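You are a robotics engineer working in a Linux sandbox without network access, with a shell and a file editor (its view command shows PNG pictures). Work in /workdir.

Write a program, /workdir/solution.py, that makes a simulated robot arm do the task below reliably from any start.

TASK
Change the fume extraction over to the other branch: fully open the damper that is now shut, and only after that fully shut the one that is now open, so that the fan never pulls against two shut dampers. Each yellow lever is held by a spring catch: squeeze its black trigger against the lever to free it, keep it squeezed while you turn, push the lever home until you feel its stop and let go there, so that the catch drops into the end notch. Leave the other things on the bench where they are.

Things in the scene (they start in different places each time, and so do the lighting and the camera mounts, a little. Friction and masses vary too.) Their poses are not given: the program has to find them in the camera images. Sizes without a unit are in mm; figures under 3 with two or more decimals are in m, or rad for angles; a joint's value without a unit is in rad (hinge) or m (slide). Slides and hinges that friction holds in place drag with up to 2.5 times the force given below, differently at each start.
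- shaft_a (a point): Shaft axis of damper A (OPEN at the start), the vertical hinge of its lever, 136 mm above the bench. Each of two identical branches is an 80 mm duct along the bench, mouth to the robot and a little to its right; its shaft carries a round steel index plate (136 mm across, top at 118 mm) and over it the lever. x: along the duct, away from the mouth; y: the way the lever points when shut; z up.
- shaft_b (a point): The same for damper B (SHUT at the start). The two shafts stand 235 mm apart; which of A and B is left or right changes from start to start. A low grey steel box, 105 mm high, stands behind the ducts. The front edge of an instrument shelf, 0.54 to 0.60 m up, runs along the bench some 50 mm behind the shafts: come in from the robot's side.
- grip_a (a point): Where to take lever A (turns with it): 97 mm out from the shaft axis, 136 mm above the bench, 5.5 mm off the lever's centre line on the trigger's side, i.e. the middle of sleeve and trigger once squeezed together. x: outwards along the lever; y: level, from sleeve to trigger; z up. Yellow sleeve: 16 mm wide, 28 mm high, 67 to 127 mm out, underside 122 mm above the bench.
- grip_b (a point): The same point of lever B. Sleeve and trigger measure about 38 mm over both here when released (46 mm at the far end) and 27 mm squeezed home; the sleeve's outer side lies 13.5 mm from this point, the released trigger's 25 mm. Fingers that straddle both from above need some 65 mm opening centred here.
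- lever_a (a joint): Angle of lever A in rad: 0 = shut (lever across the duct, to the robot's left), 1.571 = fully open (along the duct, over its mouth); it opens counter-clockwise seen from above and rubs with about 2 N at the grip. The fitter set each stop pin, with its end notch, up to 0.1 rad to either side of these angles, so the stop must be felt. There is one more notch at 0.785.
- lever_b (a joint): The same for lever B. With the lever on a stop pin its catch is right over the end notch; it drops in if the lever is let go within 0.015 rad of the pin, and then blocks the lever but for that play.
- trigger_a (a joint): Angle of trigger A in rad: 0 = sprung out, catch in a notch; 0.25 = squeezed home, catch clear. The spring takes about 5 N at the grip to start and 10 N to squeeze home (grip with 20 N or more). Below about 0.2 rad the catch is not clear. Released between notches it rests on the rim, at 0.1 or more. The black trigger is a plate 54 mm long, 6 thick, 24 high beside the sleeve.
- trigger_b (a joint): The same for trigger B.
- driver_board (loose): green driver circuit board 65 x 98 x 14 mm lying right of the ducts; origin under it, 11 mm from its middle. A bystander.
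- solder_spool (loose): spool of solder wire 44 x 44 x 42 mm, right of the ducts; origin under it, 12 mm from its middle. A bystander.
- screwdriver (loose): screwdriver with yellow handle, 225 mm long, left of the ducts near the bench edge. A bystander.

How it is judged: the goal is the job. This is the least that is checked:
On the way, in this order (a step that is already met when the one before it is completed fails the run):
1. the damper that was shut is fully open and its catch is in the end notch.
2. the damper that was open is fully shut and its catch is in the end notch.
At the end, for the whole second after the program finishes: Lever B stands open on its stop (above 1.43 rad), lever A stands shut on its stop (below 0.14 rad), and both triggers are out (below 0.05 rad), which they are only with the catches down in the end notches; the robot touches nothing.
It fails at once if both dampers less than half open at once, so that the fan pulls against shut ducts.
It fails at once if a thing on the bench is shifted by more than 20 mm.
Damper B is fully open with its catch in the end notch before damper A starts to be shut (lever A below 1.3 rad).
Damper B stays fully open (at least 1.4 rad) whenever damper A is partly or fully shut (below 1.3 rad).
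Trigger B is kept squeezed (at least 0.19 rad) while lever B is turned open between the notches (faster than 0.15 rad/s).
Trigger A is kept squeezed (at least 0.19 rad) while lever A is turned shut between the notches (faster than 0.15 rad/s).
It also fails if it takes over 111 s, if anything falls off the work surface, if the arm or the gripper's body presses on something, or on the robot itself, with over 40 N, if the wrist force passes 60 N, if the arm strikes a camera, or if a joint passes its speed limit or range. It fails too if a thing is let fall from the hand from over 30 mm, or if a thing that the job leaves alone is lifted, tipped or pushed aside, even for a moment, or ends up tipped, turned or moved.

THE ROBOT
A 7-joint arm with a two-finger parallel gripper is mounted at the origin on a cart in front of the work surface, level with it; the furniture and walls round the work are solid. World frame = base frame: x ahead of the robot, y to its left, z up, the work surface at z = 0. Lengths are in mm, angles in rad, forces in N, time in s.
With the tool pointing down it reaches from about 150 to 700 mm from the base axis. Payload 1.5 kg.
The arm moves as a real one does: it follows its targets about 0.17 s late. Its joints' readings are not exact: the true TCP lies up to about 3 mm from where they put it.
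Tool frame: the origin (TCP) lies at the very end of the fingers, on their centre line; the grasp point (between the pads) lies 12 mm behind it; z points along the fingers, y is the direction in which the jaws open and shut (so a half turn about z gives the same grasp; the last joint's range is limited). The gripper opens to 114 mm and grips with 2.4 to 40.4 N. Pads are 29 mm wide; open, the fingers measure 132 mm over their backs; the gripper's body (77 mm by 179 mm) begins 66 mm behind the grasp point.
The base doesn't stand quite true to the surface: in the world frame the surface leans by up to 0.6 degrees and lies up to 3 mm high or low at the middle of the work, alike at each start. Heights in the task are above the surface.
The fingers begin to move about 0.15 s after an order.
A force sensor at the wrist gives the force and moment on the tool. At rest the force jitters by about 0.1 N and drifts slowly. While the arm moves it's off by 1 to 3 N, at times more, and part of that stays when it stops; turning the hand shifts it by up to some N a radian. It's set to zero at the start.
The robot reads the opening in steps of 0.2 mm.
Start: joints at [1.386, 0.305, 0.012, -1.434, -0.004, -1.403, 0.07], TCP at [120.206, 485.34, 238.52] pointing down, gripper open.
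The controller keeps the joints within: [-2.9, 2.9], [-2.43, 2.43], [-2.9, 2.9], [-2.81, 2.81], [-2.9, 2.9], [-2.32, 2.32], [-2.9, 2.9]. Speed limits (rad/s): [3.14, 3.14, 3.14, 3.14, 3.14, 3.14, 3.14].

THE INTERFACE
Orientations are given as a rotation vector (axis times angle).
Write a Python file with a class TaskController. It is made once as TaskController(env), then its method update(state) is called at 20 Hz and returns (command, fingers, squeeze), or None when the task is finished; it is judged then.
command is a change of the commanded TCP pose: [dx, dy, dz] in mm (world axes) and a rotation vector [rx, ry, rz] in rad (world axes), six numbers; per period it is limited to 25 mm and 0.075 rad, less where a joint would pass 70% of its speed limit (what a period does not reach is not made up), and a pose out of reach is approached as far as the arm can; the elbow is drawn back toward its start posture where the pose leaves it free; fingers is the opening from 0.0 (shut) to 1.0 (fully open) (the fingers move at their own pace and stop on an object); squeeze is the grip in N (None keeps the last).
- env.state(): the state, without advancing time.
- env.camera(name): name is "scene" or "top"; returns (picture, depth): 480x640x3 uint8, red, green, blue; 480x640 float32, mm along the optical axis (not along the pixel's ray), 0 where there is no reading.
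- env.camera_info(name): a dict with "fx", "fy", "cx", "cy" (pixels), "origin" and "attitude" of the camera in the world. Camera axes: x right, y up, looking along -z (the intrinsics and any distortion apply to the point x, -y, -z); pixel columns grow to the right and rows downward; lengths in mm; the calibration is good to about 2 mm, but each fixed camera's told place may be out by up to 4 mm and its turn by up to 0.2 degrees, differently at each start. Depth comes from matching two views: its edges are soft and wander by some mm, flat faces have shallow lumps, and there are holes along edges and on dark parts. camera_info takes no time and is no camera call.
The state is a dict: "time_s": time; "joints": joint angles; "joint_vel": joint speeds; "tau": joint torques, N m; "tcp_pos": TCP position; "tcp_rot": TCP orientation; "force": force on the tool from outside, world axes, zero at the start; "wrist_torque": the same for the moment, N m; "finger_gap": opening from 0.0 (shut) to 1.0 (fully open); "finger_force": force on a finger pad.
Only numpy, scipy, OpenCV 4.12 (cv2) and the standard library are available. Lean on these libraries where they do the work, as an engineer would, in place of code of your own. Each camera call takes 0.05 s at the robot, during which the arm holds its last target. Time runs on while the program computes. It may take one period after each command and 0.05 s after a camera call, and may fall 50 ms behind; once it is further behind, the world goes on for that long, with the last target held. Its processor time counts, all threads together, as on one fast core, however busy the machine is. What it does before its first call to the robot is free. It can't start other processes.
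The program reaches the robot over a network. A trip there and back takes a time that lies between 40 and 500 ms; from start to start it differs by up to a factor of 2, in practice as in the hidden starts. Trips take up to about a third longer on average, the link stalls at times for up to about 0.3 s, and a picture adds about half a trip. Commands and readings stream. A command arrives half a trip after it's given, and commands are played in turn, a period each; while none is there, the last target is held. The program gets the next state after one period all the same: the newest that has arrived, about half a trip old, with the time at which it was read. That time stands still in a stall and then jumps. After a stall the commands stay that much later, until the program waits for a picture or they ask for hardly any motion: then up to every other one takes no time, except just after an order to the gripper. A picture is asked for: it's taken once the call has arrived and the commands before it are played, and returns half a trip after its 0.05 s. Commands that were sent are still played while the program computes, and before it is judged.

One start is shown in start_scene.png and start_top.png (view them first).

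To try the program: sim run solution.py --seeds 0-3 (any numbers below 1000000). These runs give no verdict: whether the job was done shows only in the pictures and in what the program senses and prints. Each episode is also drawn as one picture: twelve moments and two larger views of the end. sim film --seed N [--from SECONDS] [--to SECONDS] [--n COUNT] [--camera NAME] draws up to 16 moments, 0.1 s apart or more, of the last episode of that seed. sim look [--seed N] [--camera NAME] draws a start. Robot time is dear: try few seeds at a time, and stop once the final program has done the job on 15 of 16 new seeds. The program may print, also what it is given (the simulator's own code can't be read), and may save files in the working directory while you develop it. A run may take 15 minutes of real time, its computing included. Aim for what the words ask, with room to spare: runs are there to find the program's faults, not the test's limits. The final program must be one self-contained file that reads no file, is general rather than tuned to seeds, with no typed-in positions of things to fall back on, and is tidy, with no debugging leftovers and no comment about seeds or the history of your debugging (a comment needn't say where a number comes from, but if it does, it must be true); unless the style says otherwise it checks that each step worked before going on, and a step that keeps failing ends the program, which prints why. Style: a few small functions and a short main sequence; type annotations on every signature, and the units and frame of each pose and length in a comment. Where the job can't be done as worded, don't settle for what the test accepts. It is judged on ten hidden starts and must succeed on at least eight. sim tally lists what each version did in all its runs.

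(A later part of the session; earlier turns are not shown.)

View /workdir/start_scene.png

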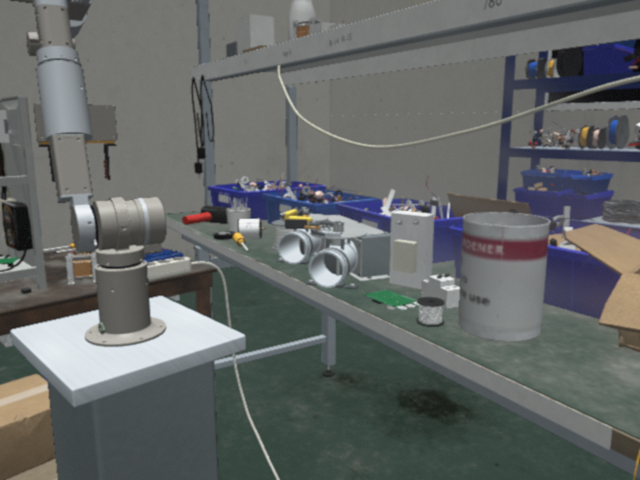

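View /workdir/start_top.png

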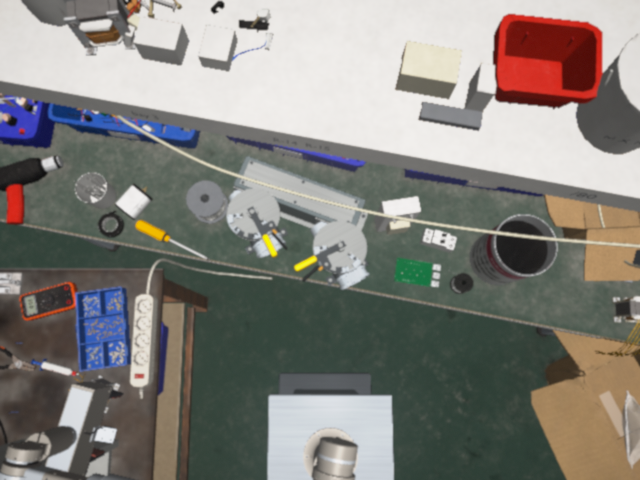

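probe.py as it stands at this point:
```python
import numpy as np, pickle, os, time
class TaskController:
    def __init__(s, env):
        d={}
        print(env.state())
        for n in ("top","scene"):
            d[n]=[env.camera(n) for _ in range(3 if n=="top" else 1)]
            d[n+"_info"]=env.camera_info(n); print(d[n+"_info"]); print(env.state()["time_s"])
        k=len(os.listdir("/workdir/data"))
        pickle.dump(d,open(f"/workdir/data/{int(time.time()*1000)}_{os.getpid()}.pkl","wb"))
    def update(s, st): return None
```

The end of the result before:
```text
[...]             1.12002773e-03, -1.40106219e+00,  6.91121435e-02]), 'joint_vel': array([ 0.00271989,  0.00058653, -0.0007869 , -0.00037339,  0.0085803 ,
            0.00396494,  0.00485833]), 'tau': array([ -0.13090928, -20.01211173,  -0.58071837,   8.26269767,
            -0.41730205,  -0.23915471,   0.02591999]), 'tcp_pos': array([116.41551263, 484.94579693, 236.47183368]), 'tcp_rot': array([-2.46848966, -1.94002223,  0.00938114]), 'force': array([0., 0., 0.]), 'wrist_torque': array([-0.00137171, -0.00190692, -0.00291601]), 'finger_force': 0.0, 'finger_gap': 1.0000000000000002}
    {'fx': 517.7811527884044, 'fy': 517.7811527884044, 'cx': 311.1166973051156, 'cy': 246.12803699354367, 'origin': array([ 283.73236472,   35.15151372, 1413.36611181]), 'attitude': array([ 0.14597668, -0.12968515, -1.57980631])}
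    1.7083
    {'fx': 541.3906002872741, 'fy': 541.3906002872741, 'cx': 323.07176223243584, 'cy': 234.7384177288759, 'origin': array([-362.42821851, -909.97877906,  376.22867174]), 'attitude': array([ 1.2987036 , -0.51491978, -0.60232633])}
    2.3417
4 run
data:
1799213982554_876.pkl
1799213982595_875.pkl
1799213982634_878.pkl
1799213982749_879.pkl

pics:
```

```bash
cd /workdir; cat > v.py <<'E'
import numpy as np, pickle, glob, cv2
from scipy.spatial.transform import Rotation as R
def cloud(dep,inf):
    v,u=np.mgrid[:480,:640]
    p=np.stack([(u-inf['cx'])/inf['fx']*dep,-(v-inf['cy'])/inf['fy']*dep,-dep],-1)
    return p@R.from_rotvec(inf['attitude']).as_matrix().T+inf['origin']
if __name__=="__main__":
  rows=[];rs=[]
  for f in sorted(glob.glob('data/*.pkl')):
    d=pickle.load(open(f,'rb'))
    im,dep=d['top'][0]; P=cloud(dep,d['top_info'])
    sl=np.s_[160:310,200:400]
    z=np.clip(P[...,2][sl]-60,0,110)/110*255
    zc=cv2.applyColorMap(z.astype(np.uint8),cv2.COLORMAP_TURBO); zc[dep[sl]==0]=0
    rows.append(cv2.resize(np.hstack([im[sl][...,::-1],zc]),None,fx=4,fy=4,interpolation=cv2.INTER_CUBIC))
    im,dep=d['scene'][0]
    rs.append(cv2.resize(im[180:320,230:430,::-1],None,fx=4,fy=4,interpolation=cv2.INTER_CUBIC))
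    print(d['top_info'].keys())
  cv2.imwrite('a.png',np.vstack(rows[:2]));cv2.imwrite('b.png',np.vstack(rows[2:4]))
  cv2.imwrite('c.png',np.vstack([np.hstack(rs[:2]),np.hstack(rs[2:4])]))
E
python3 v.py
```

View /workdir/a.png

View /workdir/b.png

View /workdir/c.png

```text
dict_keys(['fx', 'fy', 'cx', 'cy', 'origin', 'attitude'])
dict_keys(['fx', 'fy', 'cx', 'cy', 'origin', 'attitude'])
dict_keys(['fx', 'fy', 'cx', 'cy', 'origin', 'attitude'])
dict_keys(['fx', 'fy', 'cx', 'cy', 'origin', 'attitude'])
```

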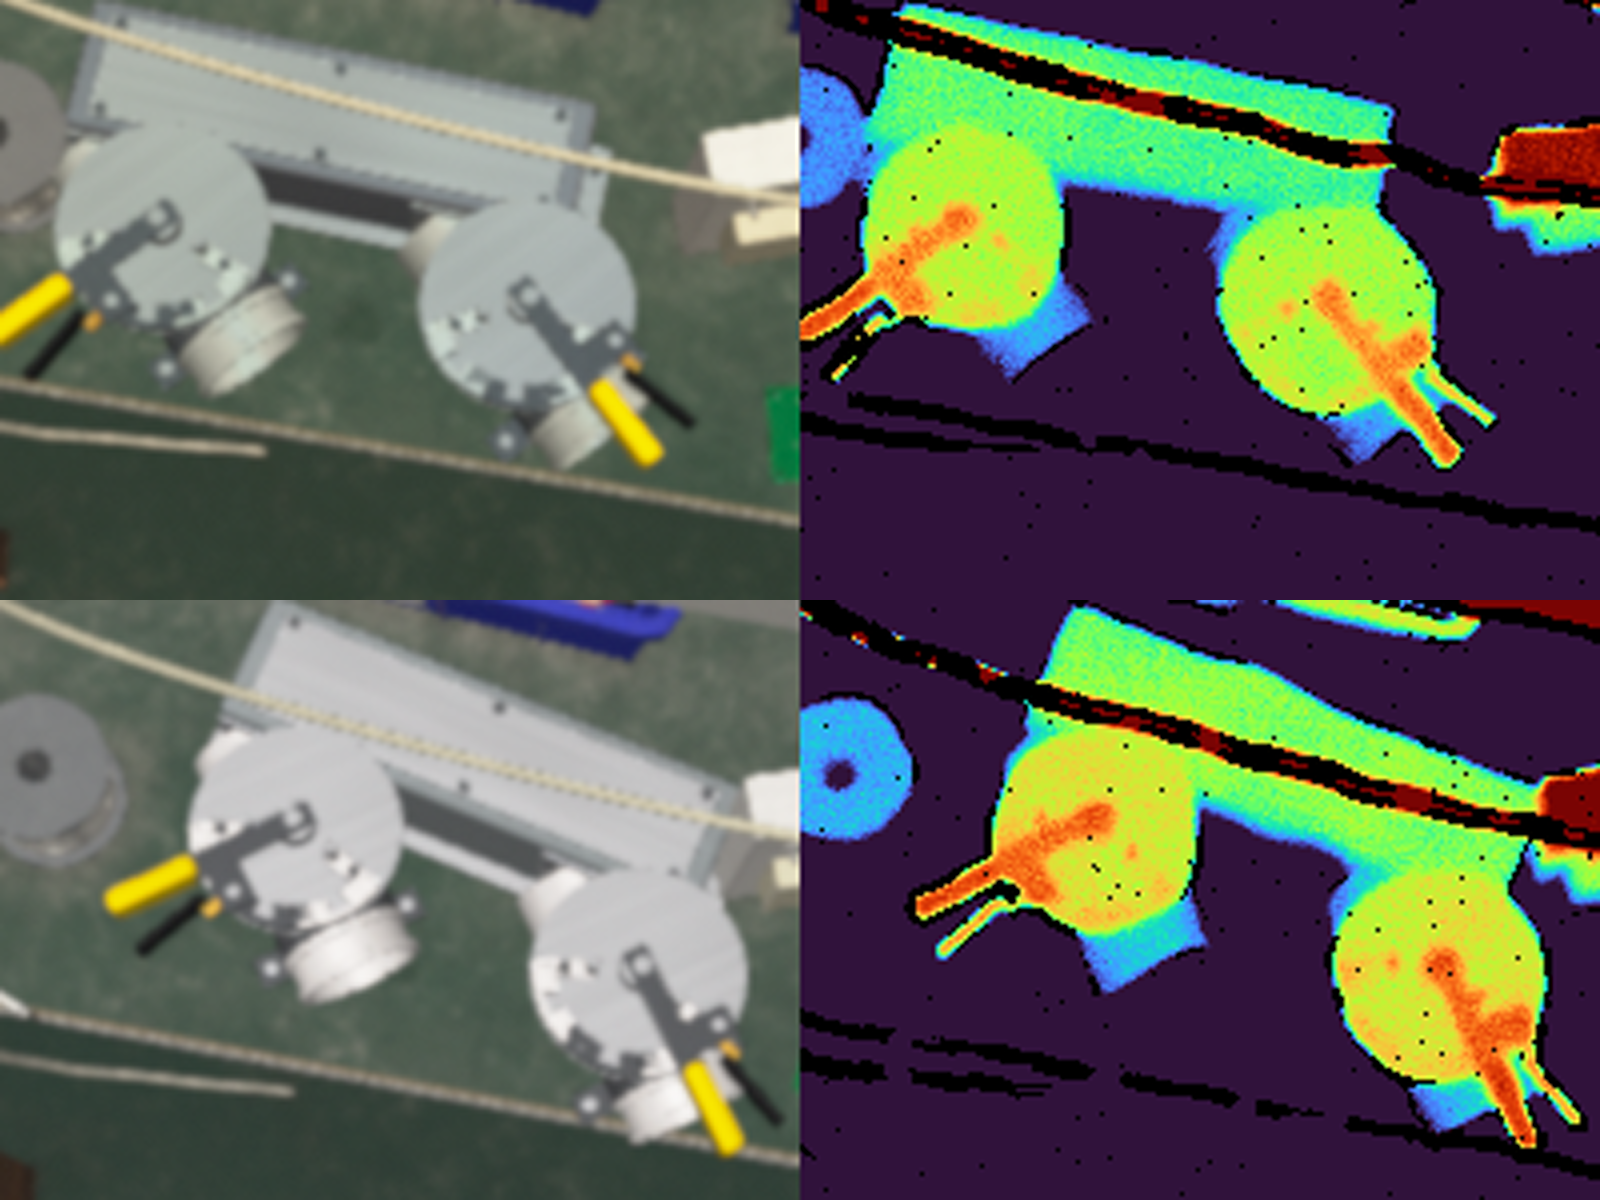

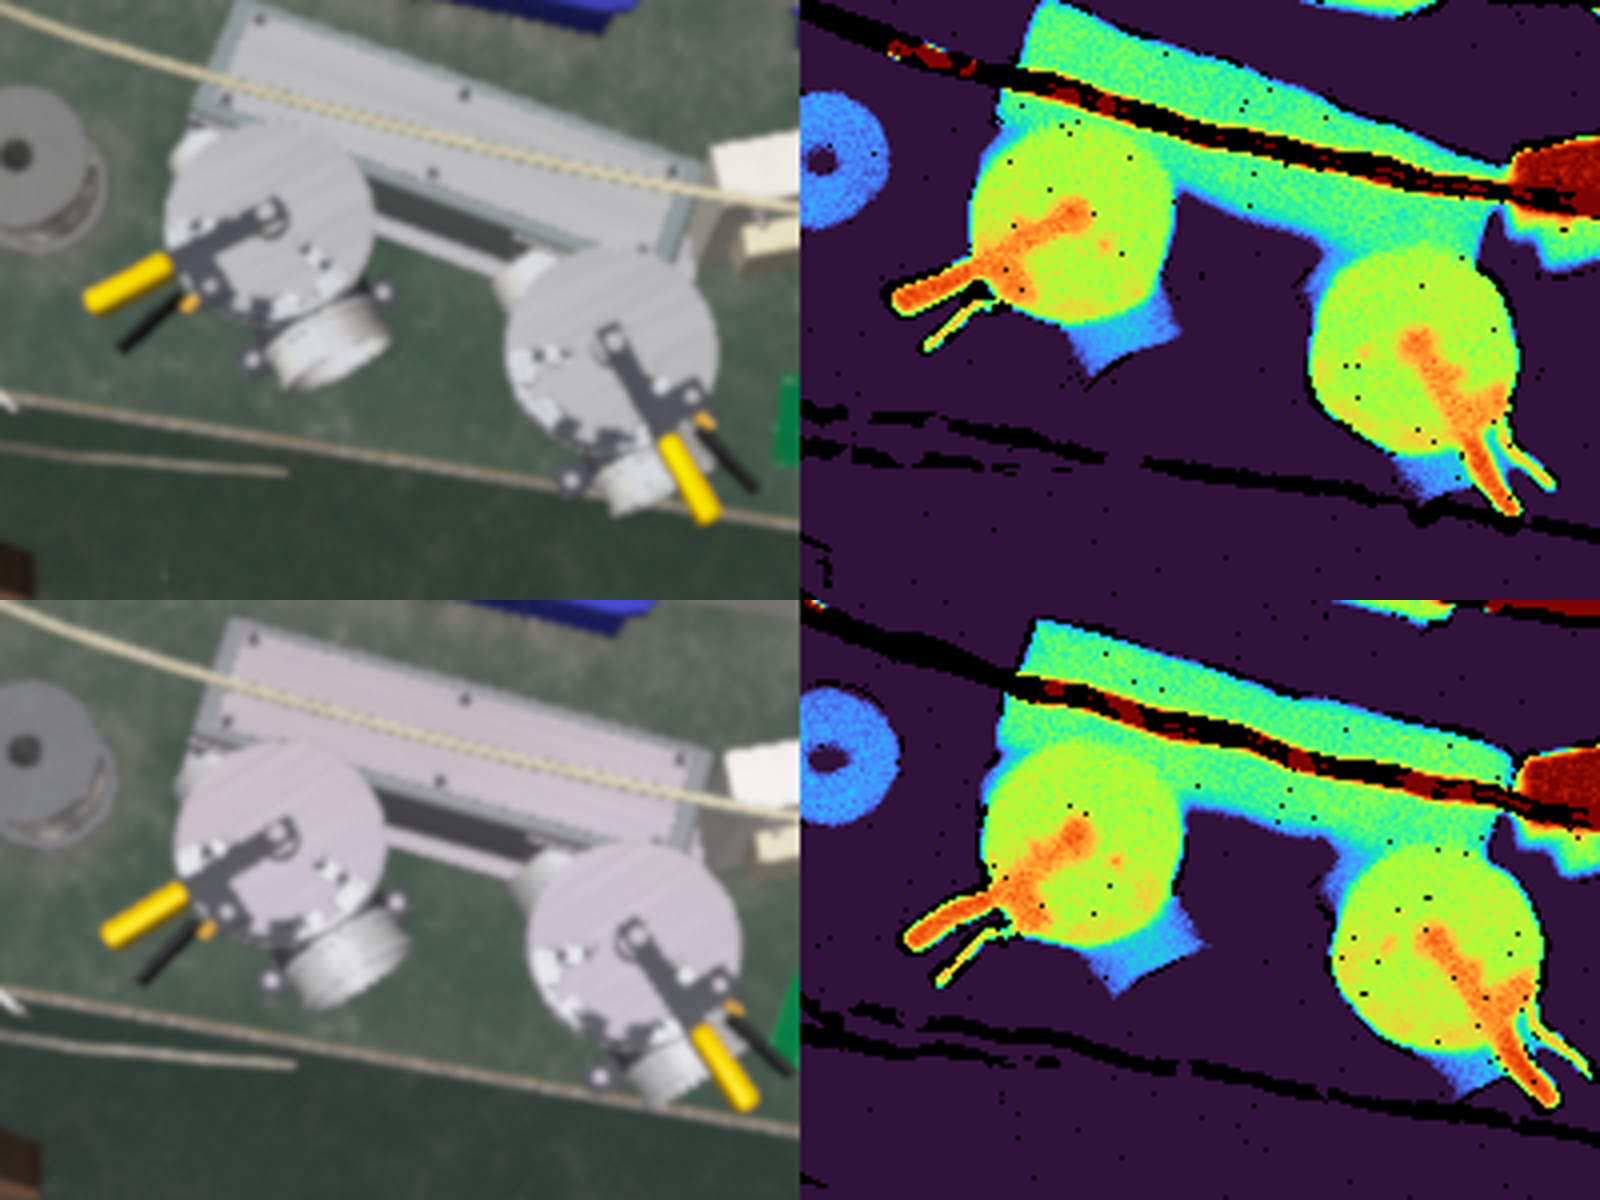

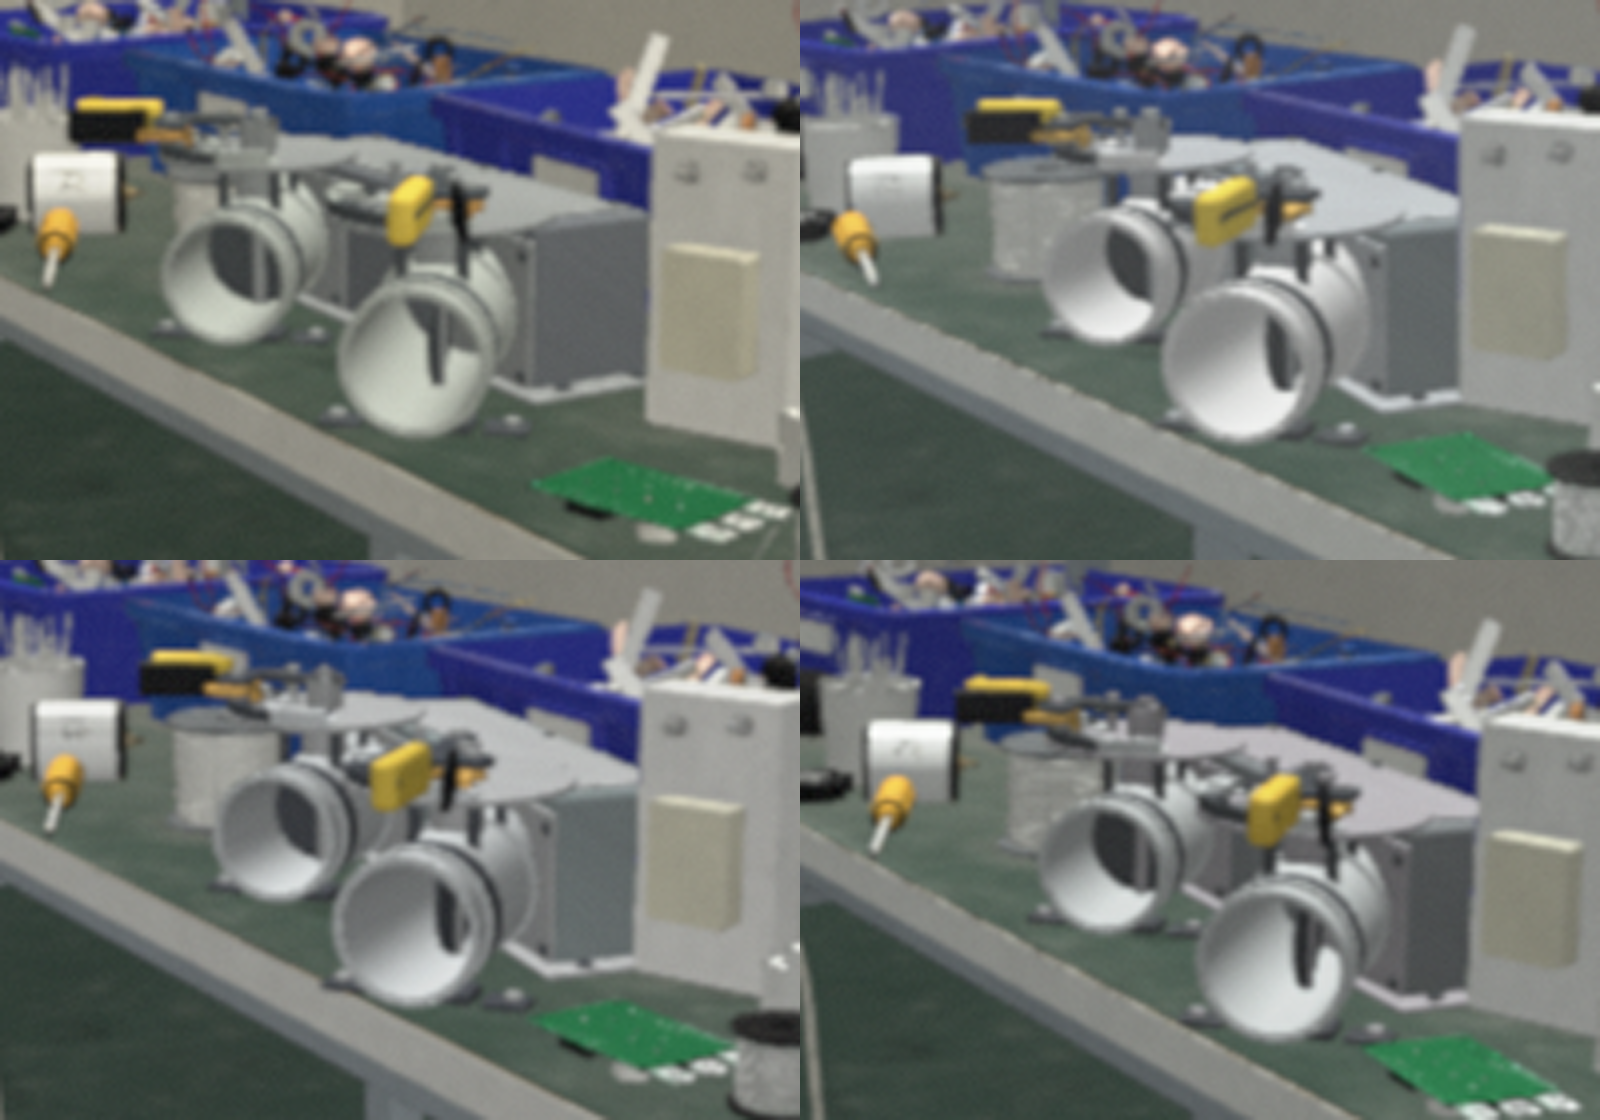

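```bash
cd /workdir; sed -i 's/print(env.state())/pass/; s/; print(d\[n+"_info"\]); print(env.state()\["time_s"\])//; s/3 if n=="top"/2 if n=="top"/' probe.py; sim run probe.py --seeds 4-11 | grep seed; cat > v2.py <<'E'
from v import *
fs=sorted(glob.glob('data/*.pkl'))
out=[]
for f in fs[:12]:
    d=pickle.load(open(f,'rb'))
    im,dep=d['top'][0]; inf=d['top_info']
    # ortho at z=140: 1 mm/px ; x up, y left
    X,Y=np.meshgrid(np.arange(700,340,-1.),np.arange(330,-170,-1.),indexing='ij')
    p=(np.stack([X,Y,X*0+140],-1)-inf['origin'])@R.from_rotvec(inf['attitude']).as_matrix()
    u=inf['cx']+inf['fx']*p[...,0]/-p[...,2]; v=inf['cy']-inf['fy']*p[...,1]/-p[...,2]
    out.append(cv2.remap(im,u.astype('f4'),v.astype('f4'),cv2.INTER_CUBIC)[...,::-1])
cv2.imwrite('a.png',np.vstack([np.hstack(out[i:i+3]) for i in range(0,12,3)]))
d=pickle.load(open(fs[0],'rb'))
img=np.zeros((900,1600,3),np.uint8)
for n in('top','scene'):
    im,dep=d[n][0];P=cloud(dep,d[n+'_info'])[dep>0];c=im[dep>0][:,::-1]
    m=(abs(P[:,1]-50)<300)&(P[:,0]>0)&(P[:,0]<799)&(P[:,2]>-50)&(P[:,2]<800)
    for q,cc in zip(P[m],c[m]): cv2.circle(img,(int(q[0]),int(820-q[2])),1,cc.tolist(),-1)
    m=(abs(P[:,1])<399)&(P[:,0]>0)&(P[:,0]<850)&(P[:,2]>100)&(P[:,2]<620)
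    for q,cc in zip(P[m],c[m]): cv2.circle(img,(int(1200-q[1]),int(870-q[0])),1,cv2.applyColorMap(np.uint8([[(q[2]-100)/2.1]]),cv2.COLORMAP_TURBO)[0,0].tolist(),-1)
for k in range(0,900,100):
    cv2.line(img,(k,0),(k,900),(60,60,60));cv2.line(img,(0,820-k),(800,820-k),(60,60,60));cv2.line(img,(800,870-k),(1600,870-k),(60,60,60))
cv2.imwrite('b.png',img)
E
python3 v2.py
```

View /workdir/a.png

View /workdir/b.png

```text
seed 4: ran (3.73 s)
seed 5: ran (3.42 s)
seed 6: ran (2.81 s)
seed 7: ran (2.9 s)
seed 8: ran (3.12 s)
seed 9: ran (2.74 s)
seed 10: ran (2.77 s)
seed 11: ran (3.38 s)
```

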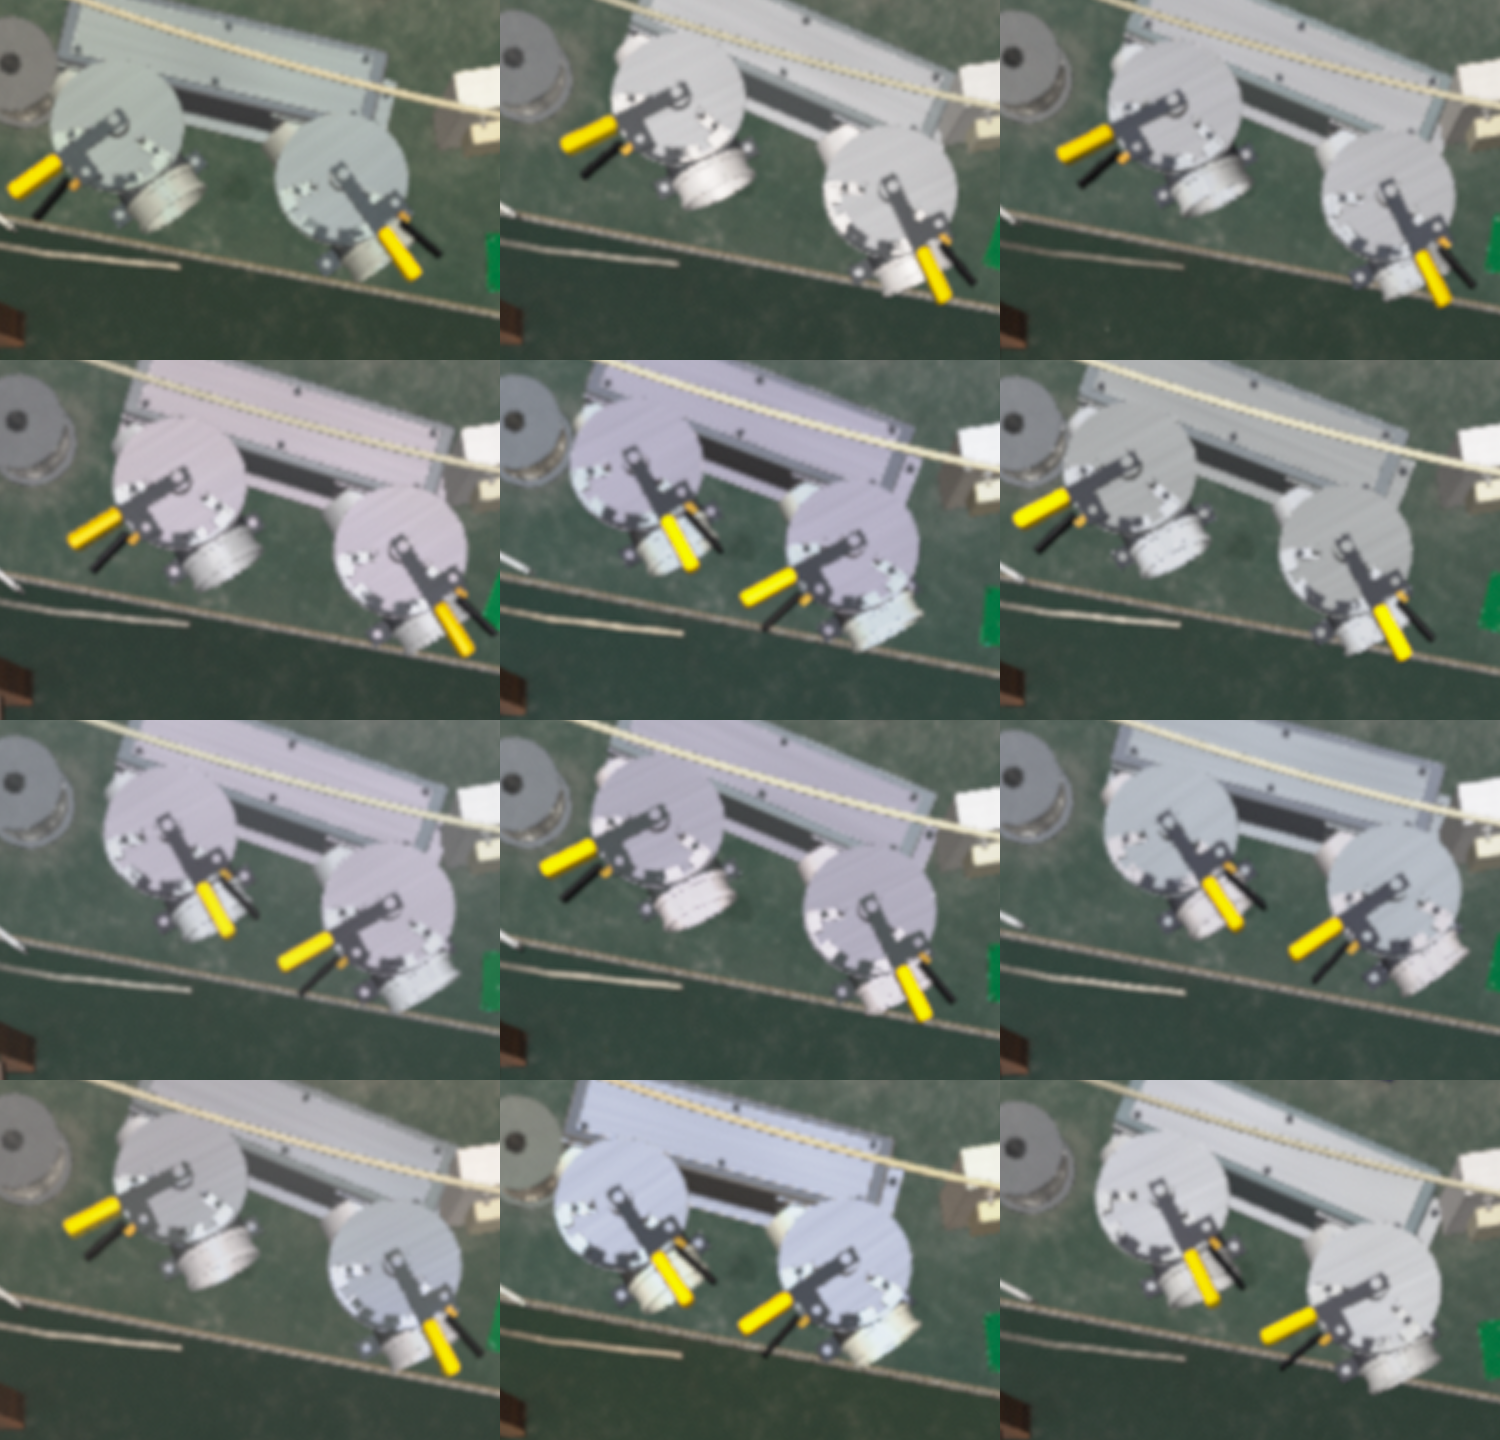

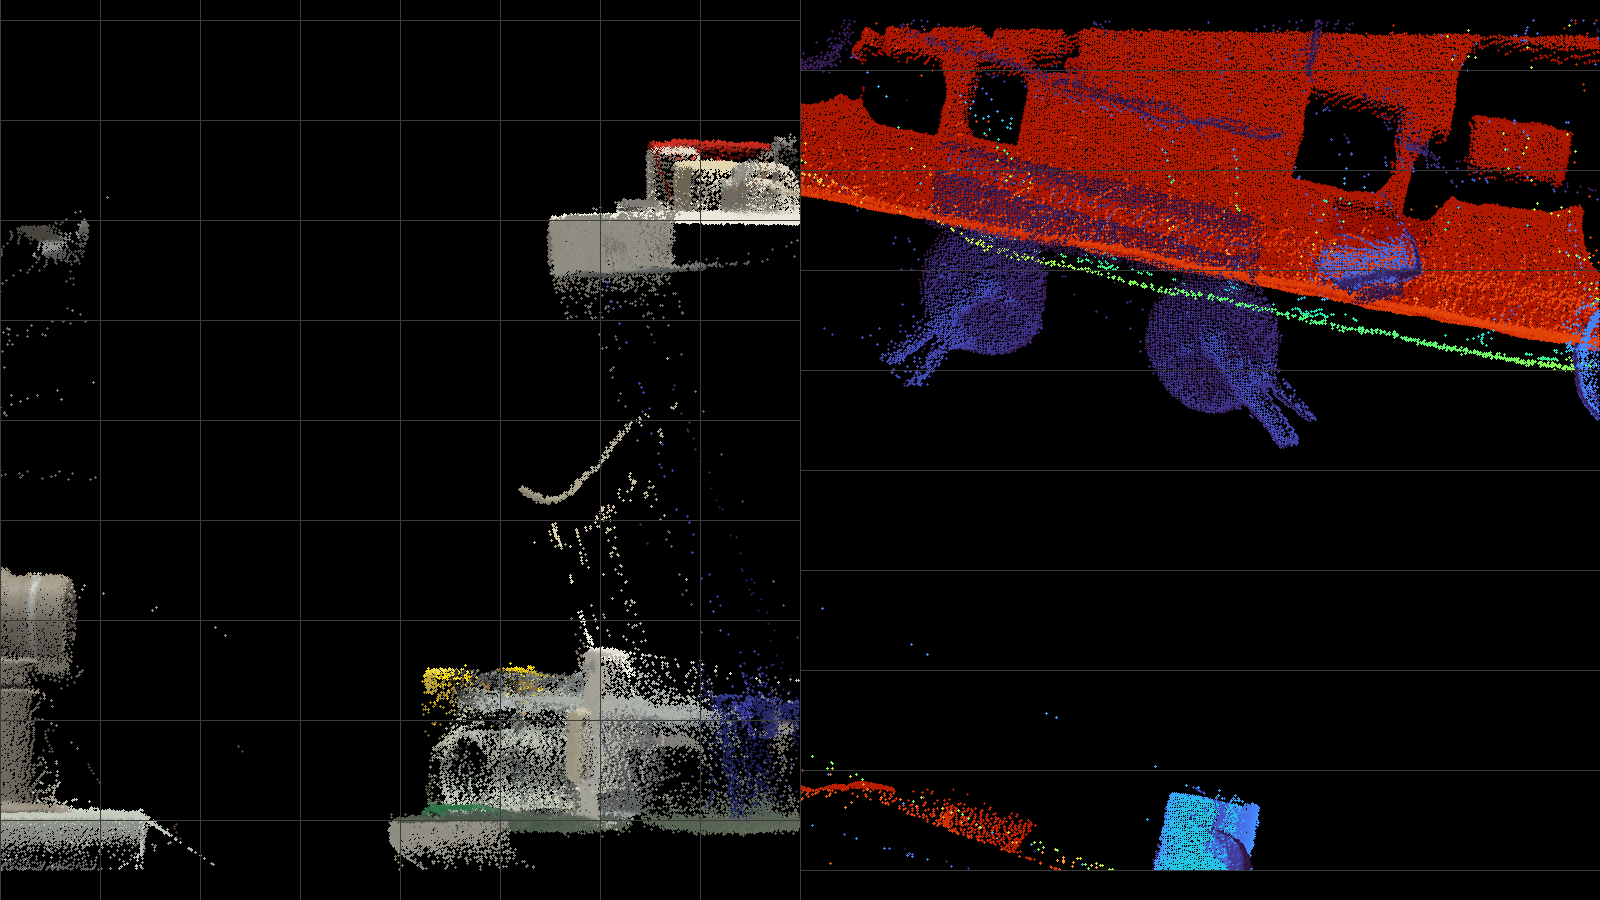

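```bash
cd /workdir; cat > per.py <<'E'
from dataclasses import dataclass
import cv2, numpy as np
from scipy import ndimage, optimize
from scipy.spatial.transform import Rotation
GRIP_RADIUS=97.;LEVER_Z=136.;PLATE_Z=118.;PLATE_RADIUS=68.
def unit(a): return np.array([np.cos(a),np.sin(a)])
def rays(info, cols, rows):
    local=np.stack([(cols-info["cx"])/info["fx"],(info["cy"]-rows)/info["fy"],-np.ones(len(cols))],-1)
    return Rotation.from_rotvec(info["attitude"]).apply(local)
def sample(image, info, xy, z):
    pts=np.column_stack([xy,np.full(len(xy),z)])
    l=Rotation.from_rotvec(info["attitude"]).inv().apply(pts-info["origin"])
    return ndimage.map_coordinates(image,[info["cy"]+info["fy"]*l[:,1]/l[:,2],info["cx"]-info["fx"]*l[:,0]/l[:,2]],order=1)
def sleeves(pic,depth,info):
    hsv=cv2.cvtColor(pic,cv2.COLOR_RGB2HSV)
    n,lab=cv2.connectedComponents(cv2.inRange(hsv,(21,140,110),(36,255,255)))
    out=[]
    for k in range(1,n):
        r,c=np.nonzero(lab==k)
        seen=depth[r,c]>0
        if seen.sum()<40: continue
        ray=rays(info,c,r)
        h=np.median((info["origin"][2]+ray[:,2]*depth[r,c])[seen])
        xy=info["origin"][:2]+ray[:,:2]*((LEVER_Z-info["origin"][2])/ray[:,2:])
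        var,ax=np.linalg.eigh(np.cov(xy.T)); w,l=np.sqrt(12*var)
        if abs(h-150)<30 and 45<l<75 and 10<w<28: out.append((xy.mean(0),ax[:,1],h,w,l))
        else: print('   rej',xy.mean(0).round(),h.round(),w.round(),l.round())
    return out
def plate(grey,info,guess):
    sp=unit(np.linspace(0,2*np.pi,180,endpoint=False)).T
    def cost(c):
        step=sample(grey,info,c+(PLATE_RADIUS-2)*sp,PLATE_Z)-sample(grey,info,c+(PLATE_RADIUS+2)*sp,PLATE_Z)
        return -np.mean(np.sign(step)*np.maximum(step,0))
    r=optimize.brute(cost,[(g-8,g+8) for g in guess],Ns=7,full_output=True)
    return r[0],-r[1]
if __name__=="__main__":
    import pickle,glob,time
    tiles=[]
    for f in sorted(glob.glob('data/*.pkl')):
        d=pickle.load(open(f,'rb')); info=d['top_info']
        for pic,dep in d['top'][:2]:
            t=time.time()
            grey=cv2.cvtColor(pic,cv2.COLOR_RGB2GRAY).astype('f4')
            res=[]
            for m,ax,h,w,l in sleeves(pic,dep,info):
                fits=[plate(grey,info,m-s*97*ax) for s in(1,-1)]
                c,sc=max(fits,key=lambda x:x[1])
                a=np.arctan2(*(m-c)[::-1])%(2*np.pi)
                res.append((c,a))
                print(c.round(1),'a %.3f r %.1f dax %.3f h %.0f w %.1f l %.1f sc'%(a,np.linalg.norm(m-c),(np.arctan2(ax[1],ax[0])-a+np.pi/2)%np.pi-np.pi/2,h,w,l),[round(x[1],1) for x in fits])
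            res.sort(key=lambda x:-x[0][1]); v=res[0][0]-res[1][0]; b=np.arctan2(v[1],v[0])
            print('  => dist %.1f line %.3f rel'%(np.linalg.norm(v),b),np.round(sorted(x[1]-b for x in res),3),round(time.time()-t,2))
E
python3 per.py
```

```text
   rej [570. 443.] 24.0 25.0 84.0
[583.5 216.6] a 2.210 r 99.5 dax -0.011 h 145 w 20.9 l 59.8 sc [np.float64(20.6), np.float64(14.1)]
[524.9 -12.5] a 3.771 r 98.1 dax -0.004 h 142 w 17.7 l 59.3 sc [np.float64(25.8), np.float64(2.0)]
  => dist 236.5 line 1.321 rel [0.889 2.451] 0.07
   rej [570. 443.] 24.0 25.0 84.0
[583.4 216.6] a 2.210 r 99.3 dax -0.005 h 141 w 20.8 l 59.6 sc [np.float64(20.6), np.float64(14.1)]
[524.9 -12.5] a 3.772 r 98.3 dax -0.001 h 141 w 17.7 l 59.6 sc [np.float64(25.9), np.float64(2.0)]
  => dist 236.4 line 1.321 rel [0.889 2.451] 0.06
   rej [566. 452.] 32.0 26.0 84.0
[610.  154.2] a 2.034 r 98.3 dax -0.023 h 146 w 21.0 l 58.1 sc [np.float64(26.9), np.float64(9.5)]
[512.3 -62.1] a 3.589 r 97.3 dax -0.006 h 150 w 16.9 l 59.0 sc [np.float64(29.6), np.float64(3.9)]
  => dist 237.3 line 1.146 rel [0.888 2.443] 0.05
   rej [566. 451.] 32.0 26.0 84.0
[610.  154.2] a 2.034 r 98.3 dax -0.023 h 142 w 21.0 l 58.1 sc [np.float64(27.0), np.float64(9.6)]
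[512.3 -62.1] a 3.589 r 97.3 dax -0.006 h 151 w 16.9 l 59.0 sc [np.float64(29.6), np.float64(3.9)]
  => dist 237.3 line 1.146 rel [0.888 2.443] 0.05
   rej [580. 444.] 26.0 25.0 75.0
[603.6 157.5] a 2.047 r 99.7 dax 0.007 h 145 w 18.4 l 59.2 sc [np.float64(23.0), np.float64(11.6)]
[508.3 -59.8] a 3.608 r 97.9 dax -0.011 h 143 w 17.4 l 59.3 sc [np.float64(25.7), np.float64(3.4)]
  => dist 237.3 line 1.158 rel [0.889 2.45 ] 0.05
   rej [580. 444.] 27.0 25.0 75.0
[603.6 157.5] a 2.047 r 99.7 dax 0.007 h 145 w 18.4 l 59.2 sc [np.float64(22.9), np.float64(11.5)]
[508.3 -59.8] a 3.609 r 97.9 dax -0.008 h 143 w 17.5 l 59.3 sc [np.float64(25.7), np.float64(3.5)]
  => dist 237.3 line 1.158 rel [0.889 2.451] 0.05
   rej [572. 435.] 26.0 25.0 83.0
[581.8 153.1] a 2.101 r 96.9 dax 0.024 h 143 w 18.8 l 59.1 sc [np.float64(25.8), np.float64(9.5)]
[512.4 -72.4] a 3.707 r 98.0 dax -0.005 h 144 w 17.1 l 58.5 sc [np.float64(29.6), np.float64(2.5)]
  => dist 235.9 line 1.272 rel [0.829 2.435] 0.05
   rej [575. 437.] 26.0 26.0 75.0
[581.8 153.1] a 2.100 r 96.9 dax 0.024 h 144 w 19.0 l 58.9 sc [np.float64(25.7), np.float64(9.5)]
[512.4 -72.4] a 3.707 r 98.0 dax -0.005 h 146 w 17.1 l 58.5 sc [np.float64(29.7), np.float64(2.9)]
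  => dist 235.9 line 1.272 rel [0.828 2.435] 0.05
   rej [563. 441.] 26.0 24.0 86.0
[601.6 196.5] a 3.639 r 96.3 dax 0.000 h 144 w 14.1 l 64.0 sc [np.float64(24.3), np.float64(21.0)]
[517.9 -22.8] a 2.052 r 95.9 dax 0.012 h 142 w 19.1 l 59.6 sc [np.float64(22.9), np.float64(12.9)]
  => dist 234.7 line 1.206 rel [0.845 2.433] 0.05
   rej [563. 441.] 26.0 24.0 86.0
[601.6 196.5] a 3.640 r 96.3 dax -0.000 h 143 w 14.1 l 64.0 sc [np.float64(24.3), np.float64(4.6)]
[517.9 -22.8] a 2.052 r 95.9 dax 0.012 h 141 w 19.1 l 59.6 sc [np.float64(22.8), np.float64(12.7)]
  => dist 234.7 line 1.206 rel [0.845 2.433] 0.05
   rej [562. 443.] 30.0 26.0 85.0
[601.6 203.1] a 2.087 r 99.9 dax -0.036 h 147 w 20.1 l 59.6 sc [np.float64(19.2), np.float64(9.8)]
[512.6 -16.6] a 3.637 r 97.5 dax 0.010 h 146 w 17.1 l 59.8 sc [np.float64(24.1), np.float64(3.4)]
  => dist 237.1 line 1.186 rel [0.901 2.451] 0.05
   rej [562. 443.] 30.0 26.0 85.0
[601.6 203.1] a 2.087 r 99.9 dax -0.035 h 146 w 20.1 l 59.6 sc [np.float64(19.2), np.float64(9.8)]
[512.6 -16.6] a 3.637 r 97.6 dax 0.010 h 147 w 17.1 l 59.8 sc [np.float64(24.1), np.float64(3.4)]
  => dist 237.1 line 1.186 rel [0.9  2.45] 0.05
   rej [569. 433.] 27.0 26.0 85.0
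[595.9 162.9] a 3.656 r 98.9 dax -0.004 h 148 w 13.9 l 62.4 sc [np.float64(23.9), np.float64(2.2)]
[515.1 -59.2] a 2.067 r 96.1 dax 0.027 h 145 w 18.0 l 58.5 sc [np.float64(22.6), np.float64(10.9)]
  => dist 236.3 line 1.222 rel [0.845 2.434] 0.05
   rej [568. 433.] 28.0 26.0 85.0
[595.9 162.9] a 3.655 r 98.6 dax -0.006 h 148 w 14.0 l 62.0 sc [np.float64(23.9), np.float64(1.8)]
[515.1 -59.2] a 2.067 r 96.1 dax 0.027 h 145 w 18.0 l 58.5 sc [np.float64(22.7), np.float64(10.9)]
  => dist 236.3 line 1.222 rel [0.845 2.434] 0.05
   rej [566. 443.] 23.0 26.0 86.0
[610.7 174.3] a 2.065 r 100.3 dax -0.016 h 140 w 19.8 l 59.3 sc [np.float64(21.3), np.float64(12.1)]
[517.9 -40.6] a 3.584 r 102.2 dax 0.016 h 141 w 17.1 l 60.2 sc [np.float64(25.0), np.float64(3.7)]
  => dist 234.0 line 1.163 rel [0.901 2.421] 0.05
   rej [566. 442.] 22.0 26.0 86.0
[610.8 174.3] a 2.064 r 100.4 dax -0.018 h 139 w 19.8 l 59.3 sc [np.float64(21.3), np.float64(12.1)]
[517.9 -40.6] a 3.585 r 102.4 dax 0.017 h 142 w 17.1 l 59.7 sc [np.float64(25.0), np.float64(3.6)]
  => dist 234.0 line 1.163 rel [0.901 2.422] 0.05
   rej [567. 449.] 28.0 25.0 86.0
[597.2 161.6] a 3.733 r 96.5 dax -0.011 h 145 w 14.7 l 62.3 sc [np.float64(24.4), np.float64(16.6)]
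[533.9 -65.6] a 2.143 r 96.2 dax 0.033 h 145 w 18.6 l 59.3 sc [np.float64(23.5), np.float64(13.7)]
  => dist 235.9 line 1.299 rel [0.844 2.435] 0.06
   rej [567. 449.] 27.0 26.0 87.0
[596.4 161.4] a 3.738 r 96.0 dax -0.013 h 146 w 14.7 l 62.7 sc [np.float64(24.4), np.float64(16.7)]
[533.8 -65.6] a 2.142 r 96.2 dax 0.033 h 147 w 18.6 l 59.3 sc [np.float64(23.6), np.float64(13.7)]
  => dist 235.5 line 1.302 rel [0.84  2.436] 0.05
   rej [569. 443.] 25.0 22.0 73.0
[611.9 151.3] a 2.066 r 99.9 dax -0.027 h 142 w 21.1 l 59.3 sc [np.float64(21.5), np.float64(10.9)]
[518.7 -66.5] a 3.622 r 98.1 dax -0.012 h 142 w 17.5 l 59.4 sc [np.float64(25.1), np.float64(3.7)]
  => dist 236.9 line 1.166 rel [0.9   2.455] 0.05
   rej [569. 443.] 25.0 22.0 73.0
[611.9 151.3] a 2.067 r 99.8 dax -0.025 h 141 w 21.1 l 59.0 sc [np.float64(21.4), np.float64(10.8)]
[519.6 -66.3] a 3.618 r 99.0 dax -0.012 h 142 w 17.3 l 59.3 sc [np.float64(25.0), np.float64(3.7)]
  => dist 236.4 line 1.170 rel [0.897 2.449] 0.05
   rej [559. 441.] 32.0 22.0 84.0
[581.8 211.8] a 3.735 r 96.9 dax -0.007 h 149 w 14.6 l 63.3 sc [np.float64(27.8), np.float64(3.1)]
[519.6 -15.5] a 2.145 r 96.0 dax 0.024 h 146 w 19.8 l 60.0 sc [np.float64(27.1), np.float64(13.7)]
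  => dist 235.7 line 1.304 rel [0.841 2.431] 0.05
   rej [559. 441.] 32.0 22.0 84.0
[581.8 211.9] a 3.735 r 97.0 dax -0.007 h 150 w 14.6 l 63.3 sc [np.float64(27.8), np.float64(3.1)]
[519.7 -15.6] a 2.145 r 96.0 dax 0.024 h 145 w 19.7 l 60.1 sc [np.float64(27.0), np.float64(3.5)]
  => dist 235.7 line 1.304 rel [0.841 2.431] 0.05
   rej [557. 443.] 28.0 26.0 76.0
[587.9 170.4] a 3.597 r 95.7 dax -0.010 h 145 w 14.5 l 62.7 sc [np.float64(29.7), np.float64(2.3)]
[495.3 -45.2] a 2.004 r 95.8 dax 0.039 h 144 w 18.8 l 59.3 sc [np.float64(29.8), np.float64(3.3)]
  => dist 234.7 line 1.165 rel [0.839 2.431] 0.05
   rej [556. 443.] 28.0 26.0 75.0
[587.8 170.4] a 3.596 r 95.7 dax -0.009 h 145 w 14.5 l 62.7 sc [np.float64(29.7), np.float64(3.4)]
[495.3 -45.2] a 2.004 r 95.8 dax 0.038 h 142 w 18.8 l 59.3 sc [np.float64(29.9), np.float64(3.3)]
  => dist 234.6 line 1.165 rel [0.839 2.431] 0.05
```

```bash
cd /workdir; cat > v3.py <<'E'
from per import *
import pickle,glob,io,contextlib
tiles=[]
for f in [sorted(glob.glob('data/*.pkl'))[i] for i in (0,4,7,11)]:
    d=pickle.load(open(f,'rb')); info=d['top_info']; pic,dep=d['top'][0]
    pic2=(pic.astype('f4')+d['top'][1][0])/2
    grey=cv2.cvtColor(pic,cv2.COLOR_RGB2GRAY).astype('f4')
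    for m,ax,h,w,l in sleeves(pic,dep,info):
        c,sc=max([plate(grey,info,m-s*97*ax) for s in(1,-1)],key=lambda x:x[1])
        a=np.arctan2(*(m-c)[::-1])
        V,U=np.meshgrid(np.arange(75,-75,-.4),np.arange(-80,140,.4),indexing='ij')
        xy=c+U.reshape(-1,1)*unit(a)+V.reshape(-1,1)*unit(a+np.pi/2)
        big=np.stack([sample(pic2[...,k],info,xy,136).reshape(U.shape) for k in(2,1,0)],-1).astype('u1').copy()
        cv2.drawMarker(big,(200,187),(0,0,255),0,10)
        cv2.rectangle(big,(int(147/.4),int(67/.4)),(int(207/.4),int(83/.4)),(255,0,0))
        o=info['origin']; cc=o[:2]+(c-o[:2])*(o[2]-136)/(o[2]-118)-c
        cv2.circle(big,(int(200+cc@unit(a)/.4),int(187-cc@unit(a+np.pi/2)/.4)),int(68*(o[2]-136)/(o[2]-118)/.4),(0,0,255))
        tiles.append(big)
cv2.imwrite('a.png',np.vstack([np.hstack(tiles[i:i+2]) for i in range(0,8,2)]))
E
python3 v3.py >/dev/null
```

View /workdir/a.png

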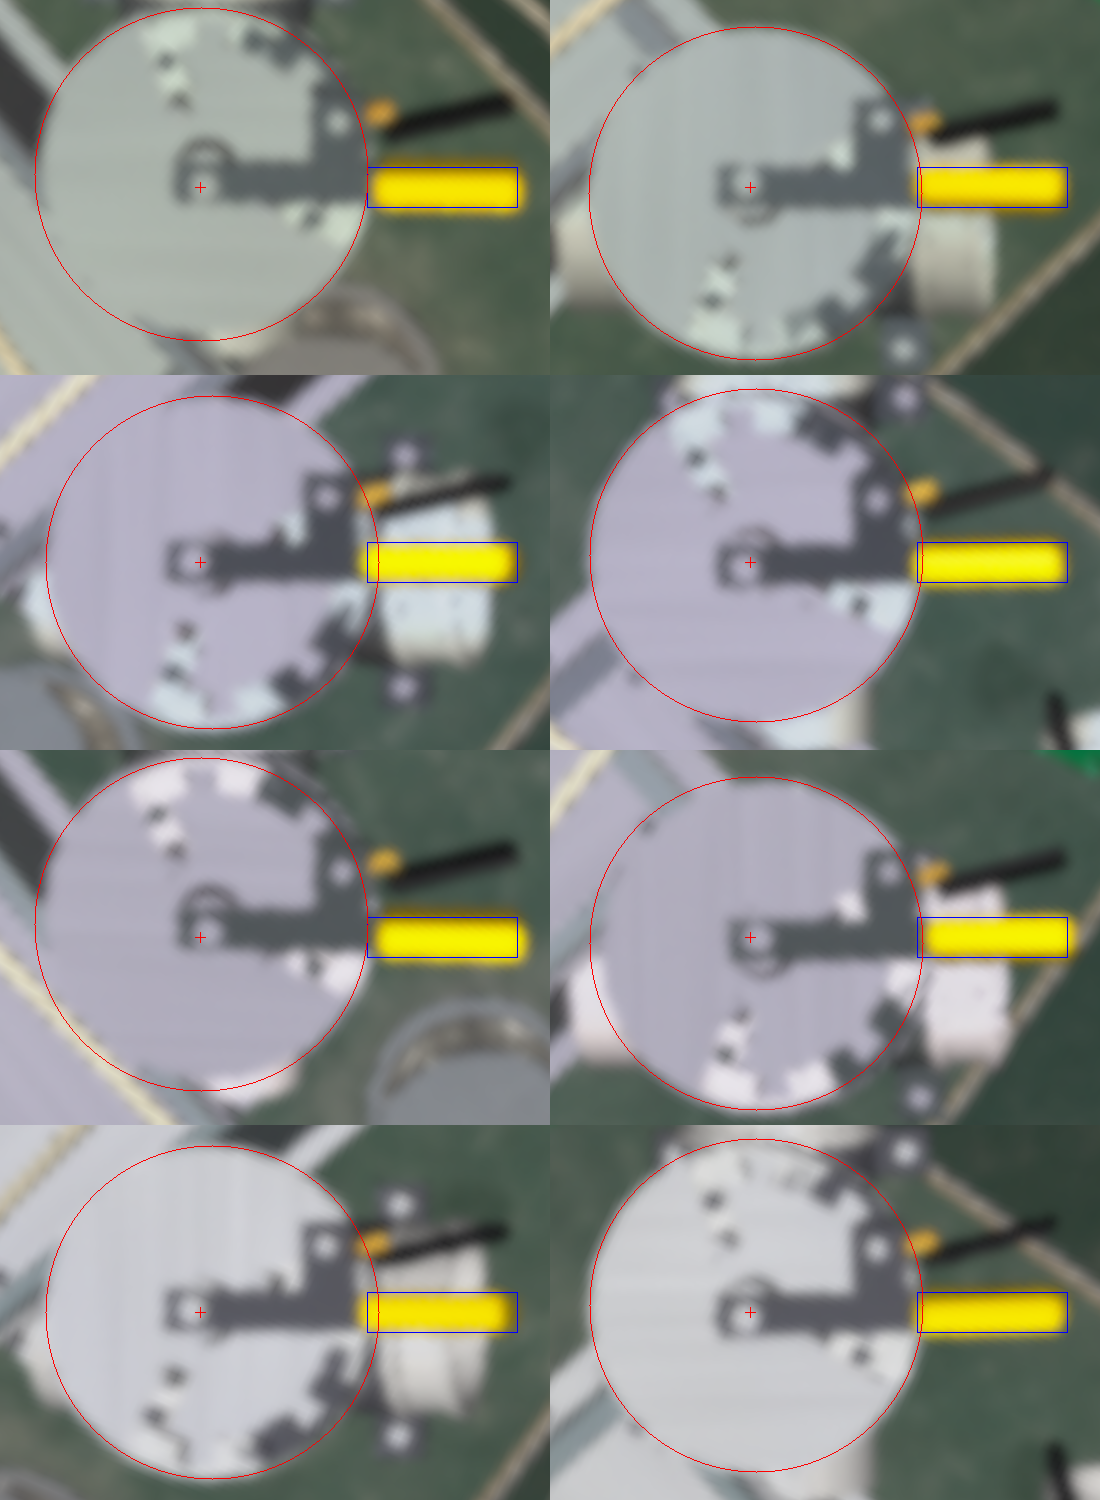

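```bash
cd /workdir; cat > per2.py <<'E'
from per import *
import pickle,glob,time,io,contextlib
def fit(pic,info,mid,ang):
    grey=pic[...,2].astype('f4'); yel=np.minimum(pic[...,0],pic[...,1]).astype('f4')-pic[...,2]
    ring=unit(np.linspace(0,2*np.pi,16,endpoint=False)).T
    def spot(c): return sample(grey,info,c+7.5*ring,144).mean()-sample(grey,info,c+2*ring,144).mean()
    g=mid-97*unit(ang)
    r=optimize.brute(spot,[(x-7,x+7) for x in g],Ns=8,full_output=True)
    G=np.mgrid[-40:40.1,-20:20.1].reshape(2,-1).T@np.array([unit(ang),unit(ang+np.pi/2)])+mid
    y=sample(yel,info,G,150); w=np.clip(y-0.6*y.max(),0,0.2*y.max())
    return r[0],-r[1],w@G/w.sum()
for f in sorted(glob.glob('data/*.pkl')):
    d=pickle.load(open(f,'rb')); info=d['top_info']
    for pic,dep in d['top'][:1]:
        res=[]
        with contextlib.redirect_stdout(io.StringIO()): S=sleeves(pic,dep,info)
        for m,ax,h,w,l in S:
            if ax[0]>0: ax=-ax
            c,sc,m2=fit(pic,info,m,np.arctan2(ax[1],ax[0]))
            a=np.arctan2(*(m2-c)[::-1])%(2*np.pi); res.append((c,a))
            print(c.round(1),'a %.3f r %.1f dax %.3f sc %.0f'%(a,np.linalg.norm(m2-c),(np.arctan2(ax[1],ax[0])-a+np.pi/2)%np.pi-np.pi/2,sc),(m2-m).round(1),end=' | ')
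        res.sort(key=lambda x:-x[0][1]); v=res[0][0]-res[1][0]; b=np.arctan2(v[1],v[0])
        print('dist %.1f'%(np.linalg.norm(v)),np.round(sorted(x[1]-b for x in res),3))
E
python3 per2.py
```

```text
[579.9 215.9] a 2.205 r 97.1 dax -0.006 sc 37 [-1.8 -2.4] | [525.3 -12.8] a 3.751 r 97.9 dax 0.016 sc 41 [-0.6  1.5] | dist 235.1 [0.868 2.414]
[607.3 153.6] a 2.033 r 97.4 dax -0.021 sc 52 [-2.1 -1.4] | [513.4 -61.8] a 3.567 r 98.4 dax 0.016 sc 52 [-0.8  1.7] | dist 235.0 [0.873 2.407]
[599.8 157.4] a 2.046 r 97.8 dax 0.007 sc 50 [-2.9 -1.8] | [509.  -59.5] a 3.585 r 98.2 dax 0.013 sc 50 [-0.7  2.2] | dist 235.1 [0.872 2.411]
[582.2 152.5] a 2.135 r 97.3 dax -0.010 sc 51 [-2.6 -1.9] | [512.9 -72.3] a 3.686 r 98.1 dax 0.016 sc 54 [-0.7  1.8] | dist 235.2 [0.863 2.414]
[601.9 196.1] a 3.631 r 98.3 dax 0.009 sc 51 [-1.8 -0.6] | [519.1 -23.4] a 2.078 r 97.6 dax -0.014 sc 52 [-1.9 -0.3] | dist 234.6 [0.868 2.421]
[598.2 202.8] a 2.086 r 97.5 dax -0.035 sc 46 [-2.1 -2.3] | [513.5 -15.8] a 3.623 r 98.8 dax 0.023 sc 48 [-0.9  1.4] | dist 234.5 [0.885 2.422]
[594.4 162.3] a 3.653 r 98.3 dax -0.002 sc 51 [-1.2 -0.1] | [516.4 -59.2] a 2.094 r 97.8 dax 0.001 sc 53 [-1.9  0.2] | dist 234.9 [0.861 2.421]
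[605.  174.9] a 2.046 r 96.6 dax 0.003 sc 51 [-2.3 -1.8] | [513.4 -41.1] a 3.583 r 97.7 dax 0.018 sc 51 [-0.6  1.5] | dist 234.6 [0.876 2.413]
[597.1 161.4] a 3.724 r 98.8 dax -0.002 sc 46 [-2.5 -0.7] | [535.1 -65.5] a 2.169 r 97.8 dax 0.006 sc 49 [-1.8  0. ] | dist 235.2 [0.866 2.42 ]
[607.7 150.8] a 2.055 r 97.7 dax -0.015 sc 41 [-2.1 -1.9] | [518.9 -66.5] a 3.604 r 98.5 dax 0.006 sc 47 [-0.9  1.4] | dist 234.8 [0.872 2.421]
[582.3 211.6] a 3.725 r 99.0 dax 0.003 sc 66 [-1.7 -0.6] | [520.9 -15.3] a 2.173 r 97.5 dax -0.004 sc 67 [-1.8 -0. ] | dist 235.1 [0.866 2.419]
[589.4 170.4] a 3.586 r 98.0 dax 0.001 sc 54 [-1.  -0.1] | [496.  -45.3] a 2.022 r 97.3 dax 0.021 sc 59 [-1.5  0.5] | dist 235.1 [0.86  2.424]
```

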